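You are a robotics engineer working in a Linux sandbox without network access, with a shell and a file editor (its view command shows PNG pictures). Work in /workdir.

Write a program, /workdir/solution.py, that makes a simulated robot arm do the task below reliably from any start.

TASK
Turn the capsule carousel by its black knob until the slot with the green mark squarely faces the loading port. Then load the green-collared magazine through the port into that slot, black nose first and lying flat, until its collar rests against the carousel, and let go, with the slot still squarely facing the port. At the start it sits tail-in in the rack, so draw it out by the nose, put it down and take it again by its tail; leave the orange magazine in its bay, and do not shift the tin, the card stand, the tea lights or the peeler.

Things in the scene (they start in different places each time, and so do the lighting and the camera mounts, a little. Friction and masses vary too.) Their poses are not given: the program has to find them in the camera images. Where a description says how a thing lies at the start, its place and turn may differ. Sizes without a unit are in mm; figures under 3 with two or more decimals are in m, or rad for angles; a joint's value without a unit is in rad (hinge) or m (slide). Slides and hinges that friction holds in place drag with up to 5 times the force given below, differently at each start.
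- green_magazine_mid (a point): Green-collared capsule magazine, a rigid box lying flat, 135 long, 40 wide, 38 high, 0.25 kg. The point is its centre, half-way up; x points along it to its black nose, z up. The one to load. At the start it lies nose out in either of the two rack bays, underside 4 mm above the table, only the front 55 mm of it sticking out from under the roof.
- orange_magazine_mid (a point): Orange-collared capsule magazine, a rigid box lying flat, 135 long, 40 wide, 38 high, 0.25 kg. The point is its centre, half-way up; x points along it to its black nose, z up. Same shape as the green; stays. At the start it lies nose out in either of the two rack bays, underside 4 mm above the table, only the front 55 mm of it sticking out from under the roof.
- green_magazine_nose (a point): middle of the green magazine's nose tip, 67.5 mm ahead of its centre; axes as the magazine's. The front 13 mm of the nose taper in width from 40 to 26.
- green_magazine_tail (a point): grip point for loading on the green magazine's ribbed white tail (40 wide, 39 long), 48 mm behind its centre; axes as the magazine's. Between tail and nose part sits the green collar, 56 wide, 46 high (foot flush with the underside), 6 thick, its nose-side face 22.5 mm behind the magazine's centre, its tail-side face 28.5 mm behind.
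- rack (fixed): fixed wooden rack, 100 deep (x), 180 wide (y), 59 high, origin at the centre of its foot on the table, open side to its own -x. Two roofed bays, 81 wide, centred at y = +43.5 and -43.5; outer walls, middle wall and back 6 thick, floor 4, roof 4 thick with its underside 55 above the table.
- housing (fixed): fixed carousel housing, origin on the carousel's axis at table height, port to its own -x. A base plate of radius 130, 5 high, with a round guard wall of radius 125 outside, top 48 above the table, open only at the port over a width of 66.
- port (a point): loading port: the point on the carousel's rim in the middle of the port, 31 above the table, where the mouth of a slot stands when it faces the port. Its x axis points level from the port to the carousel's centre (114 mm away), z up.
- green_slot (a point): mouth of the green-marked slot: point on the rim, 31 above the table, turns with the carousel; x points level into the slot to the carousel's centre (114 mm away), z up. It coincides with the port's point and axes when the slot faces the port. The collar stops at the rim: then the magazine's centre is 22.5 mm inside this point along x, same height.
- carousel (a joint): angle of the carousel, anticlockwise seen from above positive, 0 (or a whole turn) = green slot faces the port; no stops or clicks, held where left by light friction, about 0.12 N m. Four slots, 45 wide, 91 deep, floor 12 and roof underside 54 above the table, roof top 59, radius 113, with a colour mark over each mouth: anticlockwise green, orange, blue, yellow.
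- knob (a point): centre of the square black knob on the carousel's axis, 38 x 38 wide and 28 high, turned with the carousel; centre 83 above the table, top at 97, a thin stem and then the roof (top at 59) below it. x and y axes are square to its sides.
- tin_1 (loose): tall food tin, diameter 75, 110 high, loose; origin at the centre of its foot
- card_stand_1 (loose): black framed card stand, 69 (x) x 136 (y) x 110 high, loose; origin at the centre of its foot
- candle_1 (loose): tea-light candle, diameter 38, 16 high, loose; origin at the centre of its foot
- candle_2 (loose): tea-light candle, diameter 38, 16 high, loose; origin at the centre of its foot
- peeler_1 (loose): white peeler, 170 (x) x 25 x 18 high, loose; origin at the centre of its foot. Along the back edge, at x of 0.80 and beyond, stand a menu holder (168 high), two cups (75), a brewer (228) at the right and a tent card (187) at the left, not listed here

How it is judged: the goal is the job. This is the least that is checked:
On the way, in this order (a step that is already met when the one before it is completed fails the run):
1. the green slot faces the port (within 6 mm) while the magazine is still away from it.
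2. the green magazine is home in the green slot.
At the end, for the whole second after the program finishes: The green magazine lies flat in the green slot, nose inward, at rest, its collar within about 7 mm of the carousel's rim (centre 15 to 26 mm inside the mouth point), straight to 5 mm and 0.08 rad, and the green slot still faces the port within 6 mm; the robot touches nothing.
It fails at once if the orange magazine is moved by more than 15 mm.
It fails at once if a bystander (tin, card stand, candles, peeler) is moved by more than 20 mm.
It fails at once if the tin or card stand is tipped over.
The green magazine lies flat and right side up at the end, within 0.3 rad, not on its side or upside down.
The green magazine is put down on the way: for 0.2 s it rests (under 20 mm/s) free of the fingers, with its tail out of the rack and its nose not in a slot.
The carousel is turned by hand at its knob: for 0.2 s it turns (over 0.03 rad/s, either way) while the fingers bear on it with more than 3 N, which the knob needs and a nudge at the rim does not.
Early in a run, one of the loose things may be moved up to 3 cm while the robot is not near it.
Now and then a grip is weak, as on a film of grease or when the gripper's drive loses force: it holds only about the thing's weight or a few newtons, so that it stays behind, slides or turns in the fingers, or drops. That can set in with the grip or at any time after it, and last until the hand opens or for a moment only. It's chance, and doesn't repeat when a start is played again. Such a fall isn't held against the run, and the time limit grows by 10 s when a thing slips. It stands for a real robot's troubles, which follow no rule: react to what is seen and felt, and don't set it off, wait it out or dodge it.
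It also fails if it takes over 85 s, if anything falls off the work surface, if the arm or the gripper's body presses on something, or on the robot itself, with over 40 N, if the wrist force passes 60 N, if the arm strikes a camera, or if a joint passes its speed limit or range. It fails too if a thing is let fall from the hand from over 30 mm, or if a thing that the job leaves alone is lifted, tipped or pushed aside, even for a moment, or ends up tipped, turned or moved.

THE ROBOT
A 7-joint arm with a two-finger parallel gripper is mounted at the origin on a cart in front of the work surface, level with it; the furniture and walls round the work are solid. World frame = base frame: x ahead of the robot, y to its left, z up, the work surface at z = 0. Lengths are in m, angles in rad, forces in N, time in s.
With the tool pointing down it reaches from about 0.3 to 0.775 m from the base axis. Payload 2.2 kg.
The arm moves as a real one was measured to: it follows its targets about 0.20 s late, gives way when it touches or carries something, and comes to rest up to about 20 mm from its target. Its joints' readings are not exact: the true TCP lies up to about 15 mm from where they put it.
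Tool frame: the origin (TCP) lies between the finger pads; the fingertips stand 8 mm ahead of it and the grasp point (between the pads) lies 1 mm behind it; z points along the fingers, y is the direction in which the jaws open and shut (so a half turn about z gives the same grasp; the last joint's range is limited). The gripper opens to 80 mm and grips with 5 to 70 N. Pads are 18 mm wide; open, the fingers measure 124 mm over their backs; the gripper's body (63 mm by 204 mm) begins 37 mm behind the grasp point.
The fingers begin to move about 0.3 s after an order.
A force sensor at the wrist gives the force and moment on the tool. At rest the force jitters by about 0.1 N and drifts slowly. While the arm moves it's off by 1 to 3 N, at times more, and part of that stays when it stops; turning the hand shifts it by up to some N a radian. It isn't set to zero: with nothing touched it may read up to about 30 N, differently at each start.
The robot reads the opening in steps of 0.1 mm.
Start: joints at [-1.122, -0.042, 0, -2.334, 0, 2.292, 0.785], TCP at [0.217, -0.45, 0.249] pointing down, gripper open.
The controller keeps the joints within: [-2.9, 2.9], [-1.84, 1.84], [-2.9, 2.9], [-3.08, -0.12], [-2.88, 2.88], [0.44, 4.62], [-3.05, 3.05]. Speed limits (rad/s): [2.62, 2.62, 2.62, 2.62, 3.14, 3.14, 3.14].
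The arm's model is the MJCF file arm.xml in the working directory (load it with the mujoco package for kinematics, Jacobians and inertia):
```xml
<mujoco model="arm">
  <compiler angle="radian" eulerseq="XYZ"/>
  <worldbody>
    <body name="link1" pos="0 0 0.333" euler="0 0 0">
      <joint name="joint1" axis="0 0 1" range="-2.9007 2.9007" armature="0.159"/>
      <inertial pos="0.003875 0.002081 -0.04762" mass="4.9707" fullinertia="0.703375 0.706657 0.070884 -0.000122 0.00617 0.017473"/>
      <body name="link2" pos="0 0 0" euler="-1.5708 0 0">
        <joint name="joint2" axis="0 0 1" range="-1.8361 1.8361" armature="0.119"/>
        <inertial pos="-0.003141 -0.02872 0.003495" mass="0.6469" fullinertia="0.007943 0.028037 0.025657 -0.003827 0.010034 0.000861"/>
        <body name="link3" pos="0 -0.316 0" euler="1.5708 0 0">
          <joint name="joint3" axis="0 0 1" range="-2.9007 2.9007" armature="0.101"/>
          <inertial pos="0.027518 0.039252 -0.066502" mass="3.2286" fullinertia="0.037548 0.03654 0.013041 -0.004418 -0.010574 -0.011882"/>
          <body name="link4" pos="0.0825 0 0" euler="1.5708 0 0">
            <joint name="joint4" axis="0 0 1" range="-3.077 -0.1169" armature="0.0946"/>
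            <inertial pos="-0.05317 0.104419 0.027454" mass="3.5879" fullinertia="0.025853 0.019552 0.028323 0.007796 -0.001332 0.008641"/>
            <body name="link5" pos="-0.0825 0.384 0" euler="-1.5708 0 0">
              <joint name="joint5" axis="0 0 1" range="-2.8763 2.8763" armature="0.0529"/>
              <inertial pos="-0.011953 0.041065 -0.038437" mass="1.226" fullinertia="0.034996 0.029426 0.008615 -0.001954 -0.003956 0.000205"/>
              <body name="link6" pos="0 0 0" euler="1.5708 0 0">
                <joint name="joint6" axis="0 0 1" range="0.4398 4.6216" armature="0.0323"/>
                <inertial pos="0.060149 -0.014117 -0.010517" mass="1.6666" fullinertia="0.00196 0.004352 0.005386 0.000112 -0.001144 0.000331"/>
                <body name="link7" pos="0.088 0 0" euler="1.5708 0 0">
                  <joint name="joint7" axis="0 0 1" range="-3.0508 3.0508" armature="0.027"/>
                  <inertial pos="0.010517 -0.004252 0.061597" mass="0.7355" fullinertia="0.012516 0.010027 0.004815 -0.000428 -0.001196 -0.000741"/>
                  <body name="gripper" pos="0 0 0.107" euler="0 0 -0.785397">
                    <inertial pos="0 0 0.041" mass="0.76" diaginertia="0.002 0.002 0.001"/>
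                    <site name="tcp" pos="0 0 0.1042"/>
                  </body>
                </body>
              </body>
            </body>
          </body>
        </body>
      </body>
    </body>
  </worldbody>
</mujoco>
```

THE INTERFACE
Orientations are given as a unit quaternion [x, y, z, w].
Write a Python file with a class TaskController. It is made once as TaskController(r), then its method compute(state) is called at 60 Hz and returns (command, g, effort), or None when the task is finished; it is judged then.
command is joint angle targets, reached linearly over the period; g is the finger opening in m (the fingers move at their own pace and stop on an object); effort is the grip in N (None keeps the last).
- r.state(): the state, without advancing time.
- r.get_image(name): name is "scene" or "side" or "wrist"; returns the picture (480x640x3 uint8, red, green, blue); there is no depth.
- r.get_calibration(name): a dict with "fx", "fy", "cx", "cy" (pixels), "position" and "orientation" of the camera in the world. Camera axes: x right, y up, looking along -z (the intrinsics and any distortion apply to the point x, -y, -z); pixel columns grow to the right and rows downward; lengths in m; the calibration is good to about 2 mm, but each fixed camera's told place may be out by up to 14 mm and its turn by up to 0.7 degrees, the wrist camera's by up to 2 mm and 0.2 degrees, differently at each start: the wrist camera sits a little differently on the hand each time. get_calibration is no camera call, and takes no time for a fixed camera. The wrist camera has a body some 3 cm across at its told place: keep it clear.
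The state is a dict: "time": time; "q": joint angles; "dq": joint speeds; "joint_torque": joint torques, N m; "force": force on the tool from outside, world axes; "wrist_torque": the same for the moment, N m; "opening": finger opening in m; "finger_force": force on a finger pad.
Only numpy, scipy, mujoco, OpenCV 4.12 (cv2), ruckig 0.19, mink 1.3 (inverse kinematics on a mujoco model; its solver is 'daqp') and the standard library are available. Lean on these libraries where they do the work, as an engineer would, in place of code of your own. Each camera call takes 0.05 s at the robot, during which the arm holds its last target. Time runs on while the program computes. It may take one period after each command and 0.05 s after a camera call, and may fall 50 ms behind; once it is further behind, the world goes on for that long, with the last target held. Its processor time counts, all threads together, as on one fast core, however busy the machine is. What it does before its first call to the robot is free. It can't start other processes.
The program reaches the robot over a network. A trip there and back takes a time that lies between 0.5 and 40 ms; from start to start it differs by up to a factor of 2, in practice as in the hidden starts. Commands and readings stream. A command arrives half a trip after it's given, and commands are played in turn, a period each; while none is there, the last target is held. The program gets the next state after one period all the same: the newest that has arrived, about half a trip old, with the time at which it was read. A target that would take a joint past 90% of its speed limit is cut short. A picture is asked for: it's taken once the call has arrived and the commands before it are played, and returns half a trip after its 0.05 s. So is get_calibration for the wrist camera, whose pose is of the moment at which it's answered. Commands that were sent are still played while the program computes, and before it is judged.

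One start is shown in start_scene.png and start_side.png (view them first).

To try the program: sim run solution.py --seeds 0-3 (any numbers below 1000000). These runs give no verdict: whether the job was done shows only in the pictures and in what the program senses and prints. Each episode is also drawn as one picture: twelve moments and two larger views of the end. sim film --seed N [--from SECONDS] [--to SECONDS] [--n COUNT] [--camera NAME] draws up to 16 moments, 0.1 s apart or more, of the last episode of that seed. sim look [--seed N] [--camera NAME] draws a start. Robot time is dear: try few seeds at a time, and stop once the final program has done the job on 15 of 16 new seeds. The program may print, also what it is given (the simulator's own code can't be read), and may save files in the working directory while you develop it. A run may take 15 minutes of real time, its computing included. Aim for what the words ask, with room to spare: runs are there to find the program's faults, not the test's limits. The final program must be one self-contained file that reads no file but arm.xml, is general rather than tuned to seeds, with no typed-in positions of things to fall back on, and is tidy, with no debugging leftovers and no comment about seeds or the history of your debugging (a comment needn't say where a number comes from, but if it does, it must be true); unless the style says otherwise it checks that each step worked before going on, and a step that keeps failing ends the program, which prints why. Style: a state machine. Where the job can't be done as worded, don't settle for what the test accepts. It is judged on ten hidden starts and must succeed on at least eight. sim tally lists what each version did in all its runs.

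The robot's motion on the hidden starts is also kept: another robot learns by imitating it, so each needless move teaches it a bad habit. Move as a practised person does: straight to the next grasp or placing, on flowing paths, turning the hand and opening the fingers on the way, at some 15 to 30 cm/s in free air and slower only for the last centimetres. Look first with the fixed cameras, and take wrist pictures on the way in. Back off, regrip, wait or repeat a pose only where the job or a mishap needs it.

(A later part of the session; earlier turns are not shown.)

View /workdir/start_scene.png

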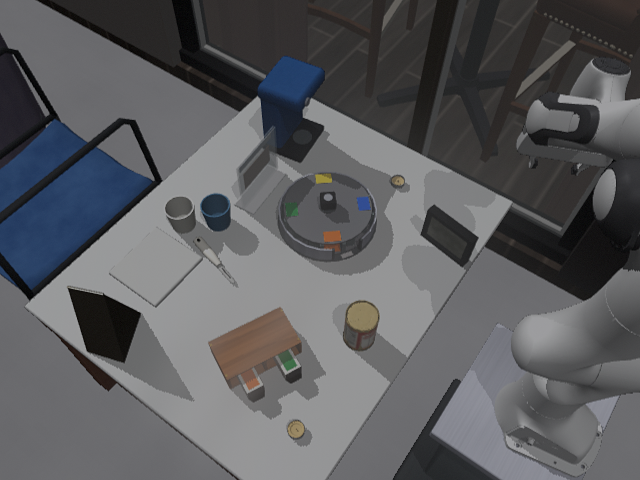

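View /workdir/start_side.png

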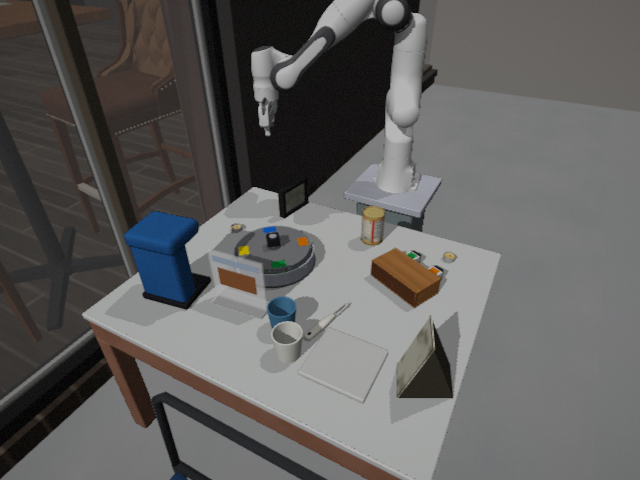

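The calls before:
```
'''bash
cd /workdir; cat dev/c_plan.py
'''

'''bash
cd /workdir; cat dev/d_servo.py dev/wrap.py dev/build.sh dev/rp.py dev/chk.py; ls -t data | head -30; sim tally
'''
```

```text
# ------------------------------------------------------------------ planning
# A hand pose is (x, y, z, yaw, pitch) of a frame at the TCP with z up the hand and x towards the
# wrist camera. The magazine is always held with the camera on its tail side.

# A grip is the TCP's x and z in the magazine's frame and the hand's pitch against it.
NOSE_GRIPS = ((0.038, 0.010, 0.0), (0.032, 0.012, 0.2), (0.036, 0.012, 0.35))
TAIL_GRIPS = tuple((-0.049, 0.009, -lean) for lean in (0.0, 0.2, 0.38))
# Half thickness and span of height of the gripper's body, which is slimmest at the fingers.
BODY = ((0.021, (0.038, 0.052)), (0.0265, (0.052, 0.072)), (0.0315, (0.072, 0.11)))
CAROUSEL = ("carousel", "housing", "knob")
# Where the hand has no room behind the tail, the magazine is started into the slot held just ahead
# of its collar, as far as STARTED_DEPTH, and only then taken by the tail.
MIDDLE_GRIPS = tuple((-0.006, 0.009, -lean) for lean in (0.0, 0.38))
STARTED_DEPTH = 0.046
FIRM = 0.35  # weight of clearance against the shortness of a path
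OPEN = 0.062
FAST = 0.28  # m/s in free air
ROOM = 0.016  # clearance wanted from a loose thing
ROOMY, TIGHT = 0.62, 0.2  # shares of the wanted clearance: good enough; only as a last resort

Plan = namedtuple("Plan", "obstacle place route grip")


def attitudes(poses):
    cy, sy, cp, sp = (f(poses[..., i]) for i in (3, 4) for f in (np.cos, np.sin))
    entries = [cy * cp, -sy, cy * sp, sy * cp, cy, sy * sp, -sp, 0 * cy, cp]
    return np.stack(entries, -1).reshape(poses.shape[:-1] + (3, 3))


def raised(pose, height):
    return pose + np.array([0, 0, height, 0, 0])


def free_yaw(yaw, position):
    """The yaw, give or take whole turns, that lies in the last joint's range."""
    middle = bearing(position) + np.pi / 4
    return middle + wrap(yaw - middle)


def hand_pose(position, tool_rotation):
    x_axis = tool_rotation[:, 0]
    return np.array([*position, free_yaw(bearing(x_axis), position), -np.arcsin(x_axis[2])])


def grip_of(hand, magazine):
    """The grip with which a hand that has just closed holds a magazine."""
    x, _, z = (hand[:3] - magazine[:3]) @ attitude(*magazine[3:5])
    return x, z, hand[4] + magazine[4]


def hand_on(magazine, grip):
    """Hand pose that holds a magazine lying at (x, y, z, yaw, pitch) with a grip."""
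    position = magazine[:3] + attitude(*magazine[3:5]) @ (grip[0], 0, grip[1])
    return np.array([*position, free_yaw(magazine[3] + np.pi, position), grip[2] - magazine[4]])


def magazine_in(hand, grip):
    """The inverse of hand_on."""
    yaw, pitch = hand[3] + np.pi, grip[2] - hand[4]
    return np.array([*(hand[:3] - attitude(yaw, pitch) @ (grip[0], 0, grip[1])), yaw, pitch])


def spline_basis(count, samples):
    degree = min(3, count - 1)
    knots = np.r_[[0] * degree, np.linspace(0, 1, count - degree + 1), [1] * degree]
    return BSpline.design_matrix(np.linspace(0, 1, samples), knots, degree).toarray()


def curve(*points, samples=200):
    """A smooth path from the first point to the last that rounds off the corners between."""
    return spline_basis(len(points), samples) @ np.array(points)


def arch(start, end, height):
    """Up from one pose, across at a height and down to the other, turning on the way across."""
    def above(share, z):
        pose = start + share * (end - start)
        pose[2] = z
        return pose

    rise, fall = height - start[2], height - end[2]
    return curve(start, raised(start, 0.35 * rise), raised(start, 0.7 * rise), above(0.1, height),
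                 above(0.5, height), above(0.92, height), raised(end, 0.75 * fall), raised(end, 0.4 * fall), end)


class Solids:
    """Boxes, each rounded out sideways by a radius: a box without width is an upright drum."""

    def __init__(self, rows):
        self.name, self.centre, self.rotation, self.half, self.radius, self.room = map(np.array, zip(*rows))


def block(name, frame, xs, ys, zs, room=0.0):
    low, high = np.array([xs, ys, zs], float).T
    return name, frame[0] + frame[1] @ (low + high) / 2, frame[1], np.abs(high - low) / 2, 0.0, room


def drum(name, centre, radius, top, room):
    return name, np.array([*centre[:2], top / 2]), np.eye(3), top / 2 * UP, radius, room


def magazine_blocks(name, frame, room=0.0):
    height = (-HALF_HEIGHT, HALF_HEIGHT)
    return [block(name, frame, (-HALF_LENGTH, 0.058), (-HALF_WIDTH, HALF_WIDTH), height, room),
            block(name, frame, (0.058, HALF_LENGTH), (-0.016, 0.016), height, room),
            block(name, frame, COLLAR_X, (-COLLAR_HALF_WIDTH, COLLAR_HALF_WIDTH),
                  (-HALF_HEIGHT, COLLAR_TOP), room)]


def hand_solids(opening, grip=None):
    """The hand in its own frame, with the magazine if a grip is given."""
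    own = (np.zeros(3), np.eye(3))
    rows = [block("body", own, (-half, half), (-0.101, 0.104), zs) for half, zs in BODY]
    rows += [block("camera", own, (0.051, 0.084), (-0.019, 0.014), (0.068, 0.10))]
    rows += [block("finger", own, (-0.0105, 0.0105), side * (opening / 2 + np.array([0, 0.022])),
                   (-0.008, 0.038)) for side in (-1, 1)]
    if grip is not None:
        held = magazine_in(np.zeros(5), grip)
        frame = (held[:3], attitude(*held[3:]))
        rows += magazine_blocks("magazine", frame)
        rows += [block("fall", frame, (-HALF_LENGTH, HALF_LENGTH), (-HALF_WIDTH, HALF_WIDTH), (-0.12, 0))]
    return Solids(rows)


def world_solids(belief, bystanders, green_bay, magazine=None):
    """The things about (the green magazine only if its pose is given), each with the clearance wanted from it."""
    world, rack = (np.zeros(3), np.eye(3)), belief.pose("rack")
    depth, width = (-RACK_HALF[0], RACK_HALF[0]), (-RACK_HALF[1], RACK_HALF[1])
    rows = [block("ground", world, (-1, 2), (-1, 1), (-0.5, 0), 0.010),
            block("ground", rack, depth, width, (-0.1, RACK_FLOOR), 0.002),
            block("back row", world, (BACK_ROW_X, 1.2), (-1, 1), (0, 0.23), 0.008),
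            block("rack", rack, depth, width, (0.055, RACK_TOP), 0.003),
            block("rack", rack, (0.044, 0.05), width, (0, RACK_TOP), 0.004)]
    rows += [block("rack", rack, depth, (y - 0.003, y + 0.003), (0, RACK_TOP), 0.007)
             for y in (-0.087, 0, 0.087)]
    rows += [block("orange magazine", rack, (-0.105, -0.05), -green_bay * BAY_Y + np.array([-0.021, 0.021]),
                   (0, 0.042), 0.012)]
    axis, port = belief["axis"], belief["port"][0]
    rows += [drum("carousel", axis, MOUTH_R, MARK_Z, 0.004), drum("housing", axis, BASE_R, 0.005, 0.004),
             drum("knob", axis, 0.027, 0.097, 0.008)]
    rows += [block("housing", (np.array([*axis, 0]), attitude(port + side)), (0.105, 0.125),
                   (-0.036, 0.036), (0, 0.05), 0.005) for side in (-1.15, -0.58, 0.58, 1.15)]
    rows += [drum("tin", tin, TIN_R, TIN_TOP, ROOM) for tin in bystanders["tin"]]
    rows += [drum("tea light", c, CANDLE_R, CANDLE_TOP, 0.8 * ROOM) for c in bystanders["tea light"]]
    rows += [block("card stand", (np.array([*c[:2], 0]), attitude(c[2])), (-0.013, 0.013),
                   (-CARD_HALF[1], CARD_HALF[1]), (0, CARD_TOP), 1.25 * ROOM) for c in bystanders["card stand"]]
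    if magazine is not None:
        rows += magazine_blocks("magazine", (magazine[:3], attitude(*magazine[3:5])), 0.004)
    return Solids(rows)


class Planner:
    """Clearances between the hand and the world, and paths that keep them."""

    SCALE = np.array([1, 1, 1, 0.09, 0.2])  # makes the angles comparable with lengths
    POINTS, SAMPLES = 18, 120

    def __init__(self, world, hand):
        self.world, self.hand = world, hand
        self.extent = ((np.abs(world.rotation) @ world.half[..., None])[..., 0]
                       + world.radius[:, None] * (1, 1, 0))
        # What the magazine would fall on is better not passed over, but may be.
        fall = hand.name == "fall"
        self.weight = np.where(fall[:, None], 0.25 * np.isin(world.name, ("tea light", "orange magazine")), 1.0)
        self.binding = ~fall[:, None] & (world.name != "ground")

    def gaps(self, poses, part, thing):
        """Separating-axis distance between a part of the hand and a thing, pair by pair."""
        hand, world, frames = self.hand, self.world, attitudes(poses)
        rotation, half = frames @ hand.rotation[part], hand.half[part]
        offset = world.centre[thing] - poses[:, :3] - np.einsum("nij,nj->ni", frames, hand.centre[part])
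        level = offset.copy()
        level[:, 2] -= np.clip(offset[:, 2], -world.half[thing, 2], world.half[thing, 2])
        nearest = np.einsum("nij,nj->ni", rotation, np.clip(np.einsum("nji,nj->ni", rotation, level), -half, half))
        radial = (level - 0.999 * nearest) * (1, 1, 0) + (1e-9, 0, 0)
        radial /= np.linalg.norm(radial, axis=1, keepdims=True)
        axes = np.concatenate([rotation, world.rotation[thing], radial[..., None]], axis=2).transpose(0, 2, 1)
        spans = (np.abs(axes @ rotation) @ half[..., None]
                 + np.abs(axes @ world.rotation[thing]) @ world.half[thing][..., None])[..., 0]
        spans += world.radius[thing, None] * np.hypot(axes[..., 0], axes[..., 1])
        return (np.abs(axes @ offset[..., None])[..., 0] - spans).max(axis=1)

    def tight_spots(self, poses, times=1.0):
        """Pose, part, thing and share of the wanted clearance, wherever that is under `times`."""
        frames = attitudes(poses)[:, None]
        centres = poses[:, None, :3] + (frames @ self.hand.centre[..., None])[..., 0]
        extents = (np.abs(frames @ self.hand.rotation) @ self.hand.half[..., None])[..., 0]
        near = self.weight > 0
        for k in range(3):
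            apart = np.abs(centres[..., k, None] - self.world.centre[:, k]) - extents[..., k, None]
            near = near & (apart < self.extent[:, k] + times * self.world.room)
        at, part, thing = np.nonzero(near)
        share = self.gaps(poses[at], part, thing) / self.world.room[thing]
        return tuple(values[share < times] for values in (at, part, thing, share))

    def safe_speeds(self, poses):
        """A speed limit for each pose: the less room, the slower."""
        at, part, thing, share = self.tight_spots(poses, 4.0)
        gap = np.maximum(share * self.world.room[thing], 0)
        speed = np.where(self.world.name[thing] == "rack", 0.05 + 16 * gap, 0.035 + 11 * gap)
        speed = np.where(self.binding[part, thing], speed, np.where(self.world.name[thing] == "ground", FAST, speed + 0.1))
        limit = np.full(len(poses), FAST)
        np.minimum.at(limit, at, speed)
        return limit

    def tightest(self, poses, ignore=()):
        """The least share of the wanted clearance along a path, and the thing it is at.

        Resting on the ground does not count, and grazing something fixed is just acceptable."""
        _, part, thing, share = self.tight_spots(poses)
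        names = self.world.name[thing]
        sunk = (names == "ground") & (share * self.world.room[thing] < -0.003)
        counts = (self.binding[part, thing] | sunk) & ~np.isin(names, ignore)
        share = np.where(counts, share + TIGHT * np.isin(names, ("rack", "housing", "carousel")), 1.0)
        return min([(1.0, "")] + list(zip(share.tolist(), names.tolist())))

    def smooth(self, guess, firmness, rounds=30):
        """Bends a path (Levenberg-Marquardt on a B-spline) to be short, smooth, level and clear.

        Its ends stay, and it arrives along its last piece. Returns the spline's control points."""
        count, scale = self.POINTS, self.SCALE
        basis = spline_basis(count, self.SAMPLES)
        points, free = guess * scale, slice(1, count - 2)
        finer = np.interp(np.arange(count), (0, 0.45 * count, 0.6 * count), (1.8, 1.8, 1.0))
        shape = np.vstack([2.0 * finer[1:, None] * np.diff(np.eye(count), axis=0),
                           9.0 * finer[1:-1, None] * np.diff(np.eye(count), 2, axis=0)])
        rest = np.linspace(points[0], points[-1], count)
        pull = np.array([0, 0, 0.5, 0, 4.0])  # towards low and level
        stiffness = np.kron(shape.T @ shape, np.eye(5)) + np.kron(np.eye(count), np.diag(pull))
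        chosen = np.arange(count * 5).reshape(count, 5)[free].ravel()

        def assess(points):
            poses = basis @ points / scale
            at, part, thing, share = self.tight_spots(poses)
            weight = self.weight[part, thing] * np.where(self.binding[part, thing], firmness, 0.05)
            steep = 4.0 * (share < 0.4) * (self.weight[part, thing] == 1)
            steep *= self.binding[part, thing] | (share < 0)
            miss = weight * (1 - share + steep * (0.4 * self.binding[part, thing] - share))
            cost = np.sum((shape @ points) ** 2) + np.sum(pull * (points - rest) ** 2) + miss @ miss
            return cost, poses[at], at, part, thing, share, miss, -weight * (1 + steep)

        now, damping = assess(points), 3.0
        for _ in range(rounds):
            cost, poses, at, part, thing, share, miss, slope = now
            nudged = (poses + 1e-4 * np.diag(1 / scale)[:, None]).reshape(-1, 5)
            change = self.gaps(nudged, np.tile(part, 5), np.tile(thing, 5)).reshape(5, -1)
            gradient = (change / self.world.room[thing] - share).T * slope[:, None] * 1e4
            jac = (basis[at][:, :, None] * gradient[:, None]).reshape(len(at), count * 5)
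            downhill = jac.T @ miss + (shape.T @ shape @ points + pull * (points - rest)).ravel()
            hessian = (jac.T @ jac + stiffness)[np.ix_(chosen, chosen)]
            yield
            for _ in range(5):
                trial = points.copy()
                trial[free] -= np.linalg.solve(hessian + damping * np.eye(len(chosen)),
                                               downhill[chosen]).reshape(-1, 5)
                then = assess(trial)
                yield
                if then[0] < cost:
                    points, now, damping = trial, then, damping / 3
                    break
                damping = damping * 6 + 3
            if now[0] > 0.999 * cost:
                break
        return points / scale

    @classmethod
    def spread(cls, *waypoints):
        """Control points along straight lines through the waypoints; the last two are kept."""
        waypoints = np.array(waypoints)
        lengths = np.r_[0, np.cumsum(np.linalg.norm(np.diff(waypoints[:-1], axis=0) * cls.SCALE, axis=1) + 1e-6)]
        places = lengths[-1] * np.linspace(0, 1, cls.POINTS - 1) ** 1.3
        return np.vstack([np.array([np.interp(places, lengths, c) for c in waypoints[:-1].T]).T, waypoints[-1]])

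    def rated(self, points):
        return (*self.tightest(curve(*points)), points)

    def best_of(self, guesses):
        """Smooths guesses until one is roomy. Returns (share of clearance, tightest thing, points)."""
        best = (-np.inf, "", None)
        for guess in guesses:
            points = yield from self.smooth(guess, FIRM / 5)
            points = yield from self.smooth(points, FIRM)
            found = self.rated(points)
            if -0.3 < found[0] < ROOMY:
                firmer = self.rated((yield from self.smooth(points, FIRM * 4)))
                found = max(found, firmer, key=lambda option: option[0])
            if found[0] > best[0] + 0.05:
                best = found
            if best[0] > ROOMY:
                break
        return best


def in_port(belief, depth, slant=0.0, z=SLOT_Z):
    """Pose of a magazine whose nose tip is `depth` inside the mouth of the slot at the port.

    It may enter at a slant, which dies away as fast as the slot's width requires."""
    port, wide_part = belief["port"][0], max(depth - TAPER, 0)
    most = (np.sqrt(wide_part ** 2 + 4 * HALF_WIDTH * 0.0032) - wide_part) / (2 * HALF_WIDTH)
    yaw = port + np.pi + np.clip(slant, -most, most) * np.interp(depth, (0.03, 0.06), (1, 0))
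    pivot = belief["axis"] + (MOUTH_R - wide_part / 2) * heading(port)[:2]
    return np.array([*(pivot + (depth - wide_part / 2 - HALF_LENGTH) * heading(yaw)[:2]), z, yaw, 0])


def nose_in_port(belief, magazine):
    """How far the nose tip is inside the mouth, and how far to the side of it."""
    nose = magazine[:3] + HALF_LENGTH * heading(magazine[3]) - (*belief["axis"], 0)
    out, aside, _ = nose @ attitude(belief["port"][0])
    return MOUTH_R - out, aside


def is_in_slot(belief, magazine):
    depth, aside = nose_in_port(belief, magazine)
    return depth > -0.008 and abs(aside) < 0.02


def resting_place(belief, swing, shift):
    """On the table before the port, swung about its nose and shifted sideways."""
    pose = in_port(belief, MOUTH_R - BASE_R - 0.009 - 0.016 * abs(np.sin(swing)), z=HALF_HEIGHT)
    pose[:3] += HALF_LENGTH * (heading(pose[3]) - heading(pose[3] + swing)) + shift * heading(pose[3] + np.pi / 2)
    pose[3] += swing
    return pose


def entry_depth(slant):
    """Where the magazine must be lined up and at the slot's height."""
    return -0.005 - 0.013 * abs(slant)


def way_to_port(belief, start, grip, slant, rise, samples):
    """Hand poses that lift the magazine off the table and swing it, about its nose, into line.

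    With a `rise` it swings that much higher and comes down into the port."""
    def moved(poses, length):
        return poses + length * np.c_[np.cos(poses[:, 3]), np.sin(poses[:, 3]), np.zeros((len(poses), 3))]

    lying, entry = magazine_in(start, grip), in_port(belief, entry_depth(slant), slant)
    entry[3] = lying[3] + wrap(entry[3] - lying[3])
    lying, entry = moved(np.array([lying, entry]), HALF_LENGTH)
    lined_up = entry - 0.004 * np.r_[heading(entry[3]), 0, 0]
    lifted = raised(lying, entry[2] - lying[2])
    over = [raised(lifted, rise), raised(lifted, rise), raised(entry, rise), raised(entry, rise), raised(entry, 0.01)]
    noses = curve(lying, lifted, *(over if rise else [lined_up]), entry, samples=samples)
    return np.array([hand_on(pose, grip) for pose in moved(noses, -HALF_LENGTH)])


def merit_of(share, price):
    """Room counts up to a comfortable amount, less a price for awkwardness; too little is far worse."""
    return min(share, 0.9) - price - 2 * (share < TIGHT) - 2 * (share < 0)


def choose_last_grip(world, belief, magazine):
    """Tail grip on a magazine that is partly in the slot: (share of clearance, tightest thing, grip)."""
    options = []
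    for grip in TAIL_GRIPS:
        take, home = hand_on(magazine, grip), hand_on(in_port(belief, HOME_DEPTH), grip)
        poses = np.vstack([raised(take, 0.04), np.linspace(take, home, 6)])
        options.append((*Planner(world, hand_solids(OPEN)).tightest(poses, ignore=CAROUSEL), grip))
    return max(options, key=lambda option: merit_of(option[0], 0.2 * abs(option[2][2])))


def choose_loading(world, belief, magazine, to_beat=-np.inf):
    """The most upright tail grip and the plainest way into the slot that leave room.

    Returns (merit, share of clearance, tightest thing, grip, slant, rise)."""
    best = (to_beat, -np.inf, "", None, None, None)
    for grip in TAIL_GRIPS + MIDDLE_GRIPS:
        take, by_tail = hand_on(magazine, grip), grip in TAIL_GRIPS
        reach = Planner(world, hand_solids(OPEN)).tightest(np.linspace(raised(take, 0.04), take, 3))
        if not by_tail:
            reach = min(reach, choose_last_grip(world, belief, in_port(belief, STARTED_DEPTH))[:2])
        planner = Planner(world, hand_solids(2 * HALF_WIDTH, grip))
        for slant in (0.0, 0.12, -0.12, 0.25, -0.25, 0.38, -0.38):
            price = 0.8 * abs(slant) + 0.2 * abs(grip[2]) + 1.0 * (not by_tail)
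            if merit_of(reach[0], price) <= best[0]:
                continue
            depths = np.linspace(entry_depth(slant), HOME_DEPTH if by_tail else STARTED_DEPTH, 12)
            inside = [hand_on(in_port(belief, depth, slant), grip) for depth in depths]
            ends = min(reach, planner.tightest(np.array(inside), ignore=CAROUSEL))
            for rise in (0.0, 0.06):
                if merit_of(ends[0], price + 4 * rise) > best[0]:
                    found = min(ends, planner.tightest(way_to_port(belief, take, grip, slant, rise, 20)))
                    if merit_of(found[0], price + 4 * rise) > best[0]:
                        best = (merit_of(found[0], price + 4 * rise), *found, grip, slant, rise)
            yield
    return best


def choose_resting_place(world, belief):
    """The straightest place from which the magazine can be loaded: (share, thing, (swing, shift))."""
    places = [(0.0, 0.0)] + [(side * swing, side * shift) for swing in (0.25, 0.5, 0.8, 1.1, 1.45)
                             for shift in (0.0, -0.025, 0.025) for side in (1, -1)]
    best_merit, best = -np.inf, None
    for place in places:
        resting, price = resting_place(belief, *place), 0.3 * abs(place[0]) + 2 * abs(place[1])
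        at_nose = max(Planner(world, hand_solids(OPEN, grip)).tightest(hand_on(resting, grip)[None])
                      for grip in NOSE_GRIPS[::2])
        if merit_of(at_nose[0], price) > best_merit:
            merit, *found = yield from choose_loading(world, belief, resting, best_merit + price)
            merit = min(merit - price, merit_of(at_nose[0], price))
            if found[2] is not None and merit > best_merit:
                best_merit, best = merit, (*min(at_nose, tuple(found[:2])), place)
        yield
    return best


def carry_guesses(magazine, grip, goal, in_rack):
    """Ways to the hand pose `goal`: out of the rack, straight or swerving, then on at some height."""
    start, draw = hand_on(magazine, grip), max(in_rack + 0.012, 0)
    for swerve, height in ((0, 0.012), (0, 0.075), (0.5, 0.075), (-0.5, 0.075), (0, 0.135),
                           (0.9, 0.135), (-0.9, 0.135)):
        if draw > 0 or swerve == 0:
            out = magazine + (0, 0, 0.003, swerve, 0)
            out[:3] += (draw - HALF_LENGTH) * heading(magazine[3]) + HALF_LENGTH * heading(out[3])
            out = hand_on(out, grip)
            out[3] = start[3] + swerve
            yield Planner.spread(start, out, raised(out, height), raised(goal, height), raised(goal, 0.008), goal)


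def depth_in_rack(belief, magazine):
    """How far the magazine's tail lies under the rack's roof; negative if it is out."""
    position, rotation = belief.pose("rack")
    x, y, _ = (magazine[:3] - HALF_LENGTH * heading(magazine[3]) - position) @ rotation
    return x + RACK_HALF[0] if abs(y) < RACK_HALF[1] and x < RACK_HALF[0] else -1.0


def plan_carry(world, belief, magazine, resting):
    """Nose grip and path to the resting place: (share, tightest thing, control points, grip)."""
    best = (-np.inf, "", None, None)
    for grip in NOSE_GRIPS:
        take = hand_on(magazine, grip)
        reach = Planner(world, hand_solids(OPEN)).tightest(np.linspace(raised(take, 0.08), take, 5))
        found = (*reach, None)
        if reach[0] > best[0]:
            planner = Planner(world, hand_solids(2 * HALF_WIDTH, grip))
            guesses = carry_guesses(magazine, grip, hand_on(resting, grip), depth_in_rack(belief, magazine))
            found = yield from planner.best_of(guesses)
        found = (*min(reach, found[:2]), found[2], grip)
        if found[0] > best[0] + 0.05:
            best = found
        if best[0] > ROOMY:
            break
    return best


def plan_job(world, belief, magazine):
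    """Where to put the magazine down and how to get it there."""
    share, thing, place = yield from choose_resting_place(world, belief)
    if share < 0:
        return Plan(f"the {thing} leaves no room to bring the magazine into the port", None, None, None)
    share, thing, route, grip = yield from plan_carry(world, belief, magazine, resting_place(belief, *place))
    return Plan(f"the {thing} leaves no room to draw the magazine out" if share < 0 else None, place, route, grip)
```

```text
# ------------------------------------------------------------------ moving

class Servo:
    """Joint targets that make the arm follow a reference.

    The arm acts as springs and dampers in the joints and at the flange, with dry friction in the
    joints, DELAY after a target is sent. The targets are set off from the reference by what it
    takes to stretch these springs to the torque needed; feedback takes up the rest."""

    DELAY = 0.122 + 2 * DT  # the reference is read two periods late, to know its derivatives
    JOINT_SPRING = np.diag([40.0, 30, 50, 25, 35, 25, 10])
    JOINT_DAMPER = np.diag([5.7, 7.4, 5.0, 5.9, 2.7, 2.5, 1.38])
    FLANGE_SPRING = np.diag([400.0] * 3 + [15.0] * 3)
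    FLANGE_DAMPER = np.diag([36.0] * 3 + [1.9] * 3)
    FRICTION = np.array([0.93, 1.15, 0.78, 0.82, 0.5, 0.6, 0.37])
    HAND_WEIGHT = 0.37 * 9.81  # carried by the springs
    FLANGE = 0.1042

    def __init__(self, arm, q):
        self.arm = arm
        self.past = deque([(k * DT, q) for k in range(-5, 0)], maxlen=40)
        self.rubbing, self.integral, self.error = np.zeros(7), np.zeros(7), np.zeros(7)
        self.load = 0.0
        self.free = np.ones(7)  # joints whose errors are fought; 0 where a contact guides the hand

    def follow(self, moment, q):
        """Takes the reference for a moment, a period after the last."""
        self.past.append((moment + self.DELAY, q))

    def command(self, state):
        times, qs = map(np.array, zip(*self.past))
        self.error = np.array([np.interp(state["time"], times, column) for column in qs.T]) - state["q"]
        q, error = qs[-3], self.free * self.error
        speed = np.array([-2, -1, 0, 1, 2]) @ qs[-5:] / (10 * DT)
        acceleration = np.array([2, -1, -2, -1, 2]) @ qs[-5:] / (7 * DT ** 2)
        p, r = self.arm.pose(q)
        lift = self.arm.jacobian(p)[2] * (self.HAND_WEIGHT + self.load)
        jac = self.arm.jacobian(p - self.FLANGE * r[:, 2])
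        spring = self.JOINT_SPRING + jac.T @ self.FLANGE_SPRING @ jac
        damper = self.JOINT_DAMPER + jac.T @ self.FLANGE_DAMPER @ jac
        way = np.tanh((speed + 0.05 * acceleration + 1.5 * error) / 0.007)
        self.rubbing += 0.4 * (0.9 * self.FRICTION * way - self.rubbing)
        self.integral += 2.0 * DT * self.free * (spring @ np.clip(error, -0.01, 0.01))
        self.integral = np.clip(self.integral, -1.2, 1.2)
        torque = self.arm.torque(q, speed, acceleration) + damper @ speed + lift + self.rubbing + self.integral
        return q + np.linalg.solve(spring, torque) + 0.5 * error


def timed(path, limit, careful):
    """Poses a period apart along a path, within a speed limit (one, or one for each point).

    Slows down in bends and, if `careful`, over the last centimetres."""
    measure = path * (1, 1, 1, 0.19, 0.25)
    steps = np.linalg.norm(np.diff(measure, axis=0), axis=1) + 1e-9
    along = np.r_[0, np.cumsum(steps)]
    ways = np.diff(measure, axis=0) / steps[:, None]
    bend = np.r_[0, np.linalg.norm(np.diff(ways, axis=0), axis=1) / (steps[1:] + steps[:-1]) * 2, 0]
    speed = np.minimum(limit, 0.02 + np.sqrt(0.9 / (bend + 1e-3)))
    if careful:
        speed = np.minimum(speed, 0.025 + 3.0 * (along[-1] - along))
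    speed[[0, -1]] = 0
    gain = 2 * 0.6 * np.abs(along[:, None] - along)
    speed = np.sqrt((speed ** 2 + gain).min(axis=1))
    times = np.r_[0, np.cumsum(2 * steps / (speed[1:] + speed[:-1]))]
    ticks = np.arange(-10 * DT, times[-1] + 11 * DT, DT)
    window = np.hanning(13)[1:-1] / 6
    return np.array([np.convolve(np.interp(ticks, times, c), window, "valid") for c in path.T]).T


class Motion:
    """The reference: a timed track, into which corrections of its goal and of the joints blend."""

    def __init__(self, arm, q):
        self.arm, self.q = arm, q
        self.pose = hand_pose(*arm.pose(q))
        self.track, self.at, self.rate, self.held = self.pose[None], 0.0, 1.0, False
        self.blender, self.blend, self.blended = Ruckig(12, DT), InputParameter(12), OutputParameter(12)
        size = np.array([1.0] * 3 + [8.0] * 2 + [2.0] * 7)
        self.blend.max_velocity, self.blend.max_acceleration = 0.08 * size, 0.35 * size
        self.blend.max_jerk = 3.0 * size
        self.blend.current_position = np.zeros(12)
        self.shift = np.zeros(5)

    def start(self, path, limit, careful=True):
        """Sets off along a path that begins at the present pose."""
        self.track, self.at, self.rate, self.held = timed(path, limit, careful), 0.0, 1.0, False
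        self.blend.current_position = np.r_[np.zeros(5), self.blend.current_position[5:]]
        self.shift = np.zeros(5)

    def aim(self, goal):
        self.shift = goal - self.track[-1]
        self.shift[3] = wrap(self.shift[3])

    @property
    def time_left(self):
        return (len(self.track) - 1 - self.at) * DT

    @property
    def way_left(self):
        return np.linalg.norm(self.track[-1, :3] - self.track[int(self.at), :3])

    @property
    def still(self):
        blending = np.abs(self.blend.current_position[:5] - self.shift).max() > 3e-4
        return not blending and (self.time_left <= 0 or self.rate == 0)

    def step(self, joint_offsets):
        """The reference a period on, as joint readings."""
        self.rate = np.clip(self.rate + (-DT / 0.2 if self.held else DT / 0.3), 0, 1)
        self.at = min(self.at + self.rate, len(self.track) - 1)
        before, part = int(self.at), self.at % 1
        self.blend.target_position = np.r_[self.shift, joint_offsets]
        self.blender.update(self.blend, self.blended)
        self.blended.pass_to_input(self.blend)
        correction = np.array(self.blended.new_position)
        self.pose = (1 - part) * self.track[before] + part * self.track[before + (part > 0)] + correction[:5]
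        self.q = self.arm.solve(self.pose[:3], attitudes(self.pose) * (1, -1, -1), self.q)
        return self.q - correction[5:]



import pickle
_T=TaskController
class TaskController(_T):
    def __init__(s,r):
        s.LOG=[];s.PICS=[];s.MSG=[]; super().__init__(r)
    def say(s,t): s.MSG.append((s.state['time'],t)); super().say(t)
    def observe_bystanders(s):
        m=yield from super().observe_bystanders(); s.say('#by %s %s'%(m,{k:(np.array(v)*1e3).round().astype(int).tolist() for k,v in s.bystanders.items()})); return m
    def picture(s,c):
        sh=yield from super().picture(c); s.PICS.append((s.state['time'],c,sh.image,sh.q,sh.dq,s.belief.mean.copy())); return sh
    def compute(s,st):
        t0=time.process_time()
        try: o=super().compute(st)
        except Exception:
            import traceback; print(traceback.format_exc()); o=None
        if o is None:
            s.PICS+=[(s.state['time']+.1,c,s.robot.get_image(c),None,None,None) for c in('scene','side')]
            B=s.belief; print('joints',B['joints'].round(4),'wrist',B['wrist'].round(4),'scene',B['scene'].round(4))
            pickle.dump(dict(log=s.LOG,pics=s.PICS,msg=s.MSG,B=(B.mean,B.lens,B.mount),by=s.bystanders),open('/workdir/data/r_%d.pkl'%(abs(s.LOG[0][0]['force'][0])*1000),'wb')); print('log r_%d'%(abs(s.LOG[0][0]['force'][0])*1000))
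            return None
        q=np.array(s.state['q']); s.LOG.append((s.state,o[0].copy(),s.hand(),s.hand(q+s.servo.error),time.process_time()-t0,o[1]))
        return o
cd /workdir/dev; cat a_head.py b_vision.py c_plan.py d_servo.py e_task.py > ../solution.py; cat ../solution.py wrap.py > logged.py
import os,sys; os.chdir('/workdir'); sys.path.insert(0,'dev')
import common as C
exec(open('solution.py').read())
np.set_printoptions(precision=4,suppress=True,linewidth=200)
d=C.load()[0]; arm=Arm(); T=[]
def run(g):
    try:
        while True: next(g)
    except StopIteration as e: return e.value
for name in sys.argv[1:]:
    D=C.pickle.load(open('data/%s.pkl'%name,'rb')); P=D['pics']
    B=Belief(arm,{k:d[k][1] for k in ('scene','side','wrist')},d['state']['q']); _,B.lens,B.mount=D['B']
    sh=Shot('scene',P[0][2]); a,s=find_carousel(B.view(sh)); B.reset('axis',a);B.reset('slot',s); run(B.observe(sh,'marks',MARKS,.008,50))
    for t,c,im,q,dq,x in P[1:3]:
        sh=Shot(c,im,q,dq); ax=B['axis']; r=find_carousel(B.view(sh),low=ax-.15,high=ax+.15)
        ok=run(B.observe(sh,'marks',MARKS,.008,30,hint=r[0]-ax)); v=B.view(sh); p,R=B.pose('marks'); f,px,n=MARKS.search(v,p,R,6); u=v.project(MARKS.points@R.T+p); e=((px-u)*n).sum(1)
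        print(name,t,ok,(r[0]-ax),r[1]-s,f.sum(),(abs(e[f])<1.5).sum(),B['joints'],abs(dq).max())
        o=np.clip(im*1.3,0,255).astype(np.uint8)
        for k in u: cv2.circle(o,k.round().astype(int).tolist(),1,(255,0,255),-1)
        T.append(o)
C.save('z',np.hstack(T[:2]))
import os,sys; os.chdir('/workdir'); sys.path.insert(0,'dev')
import common as C
exec(open('solution.py').read())
np.set_printoptions(precision=4,suppress=True,linewidth=200)
d=C.load()[0]; arm=Arm(); rows=[]
for name in sys.argv[1:]:
    D=C.pickle.load(open('data/%s.pkl'%name,'rb')); S=[p for p in D['pics'] if p[1]=='scene']
    a,b=S[0][2],S[-1][2]; df=np.clip(np.abs(a.astype(int)-b)*3,0,255).astype(np.uint8)
    rows.append(np.hstack([cv2.putText(np.clip(x[150:480,190:500]*k,0,255).astype(np.uint8),name,(3,15),0,.5,(255,0,255)) for x,k in((a,1.4),(b,1.4),(df,1))]))
while len(rows)%2: rows.append(rows[0]*0)
C.save('z',np.vstack([np.hstack(rows[i:i+2]) for i in range(0,len(rows),2)]))
r_5863.pkl
r_10982.pkl
r_6407.pkl
r_5426.pkl
layouts.pkl
r_7568.pkl
r_3425.pkl
r_16305.pkl
r_2328.pkl
r_7349.pkl
p_1799222730153.pkl
p_1799222728126.pkl
p_1799222727963.pkl
p_1799222727807.pkl
p_1799222726175.pkl
p_1799222723532.pkl
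p_1799222723192.pkl
p_1799222722986.pkl
p_1799222721982.pkl
p_1799222719180.pkl
p_1799222718367.pkl
p_1799222718013.pkl
p_1799222717334.pkl
p_1799222714288.pkl
p_1799222713853.pkl
p_1799222712795.pkl
p_1799222712263.pkl
p_1799222709593.pkl
p_1799222708489.pkl
p_1799222708185.pkl
version 1, dev/probe.py: 2 runs, on seeds 0-1; peak wrist force 0 N, highest fall 0 mm, largest shift of a thing to be left alone 0 mm
version 2, dev/probe.py: 62 runs, on seeds 2-63; peak wrist force 0 N, highest fall 0 mm, largest shift of a thing to be left alone 0 mm
version 3, dev/survey.py: 1 runs, on seeds 1; peak wrist force 2 N, highest fall 0 mm, largest shift of a thing to be left alone 0 mm
version 4, dev/logged.py: 1 runs, on seeds 0; peak wrist force 12 N, highest fall 0 mm, largest shift of a thing to be left alone 0 mm
version 5, dev/touch.py: 1 runs, on seeds 3; peak wrist force 9 N, highest fall 0 mm, largest shift of a thing to be left alone 0 mm
version 6, dev/logged.py: 4 runs, on seeds 1,4-6; peak wrist force 9 N, highest fall 0 mm, largest shift of a thing to be left alone 0 mm
version 7, dev/logged.py: 4 runs, on seeds 3,11-12,32; peak wrist force 10 N, highest fall 0 mm, largest shift of a thing to be left alone 0 mm
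The program as it stands hasn't run.
```

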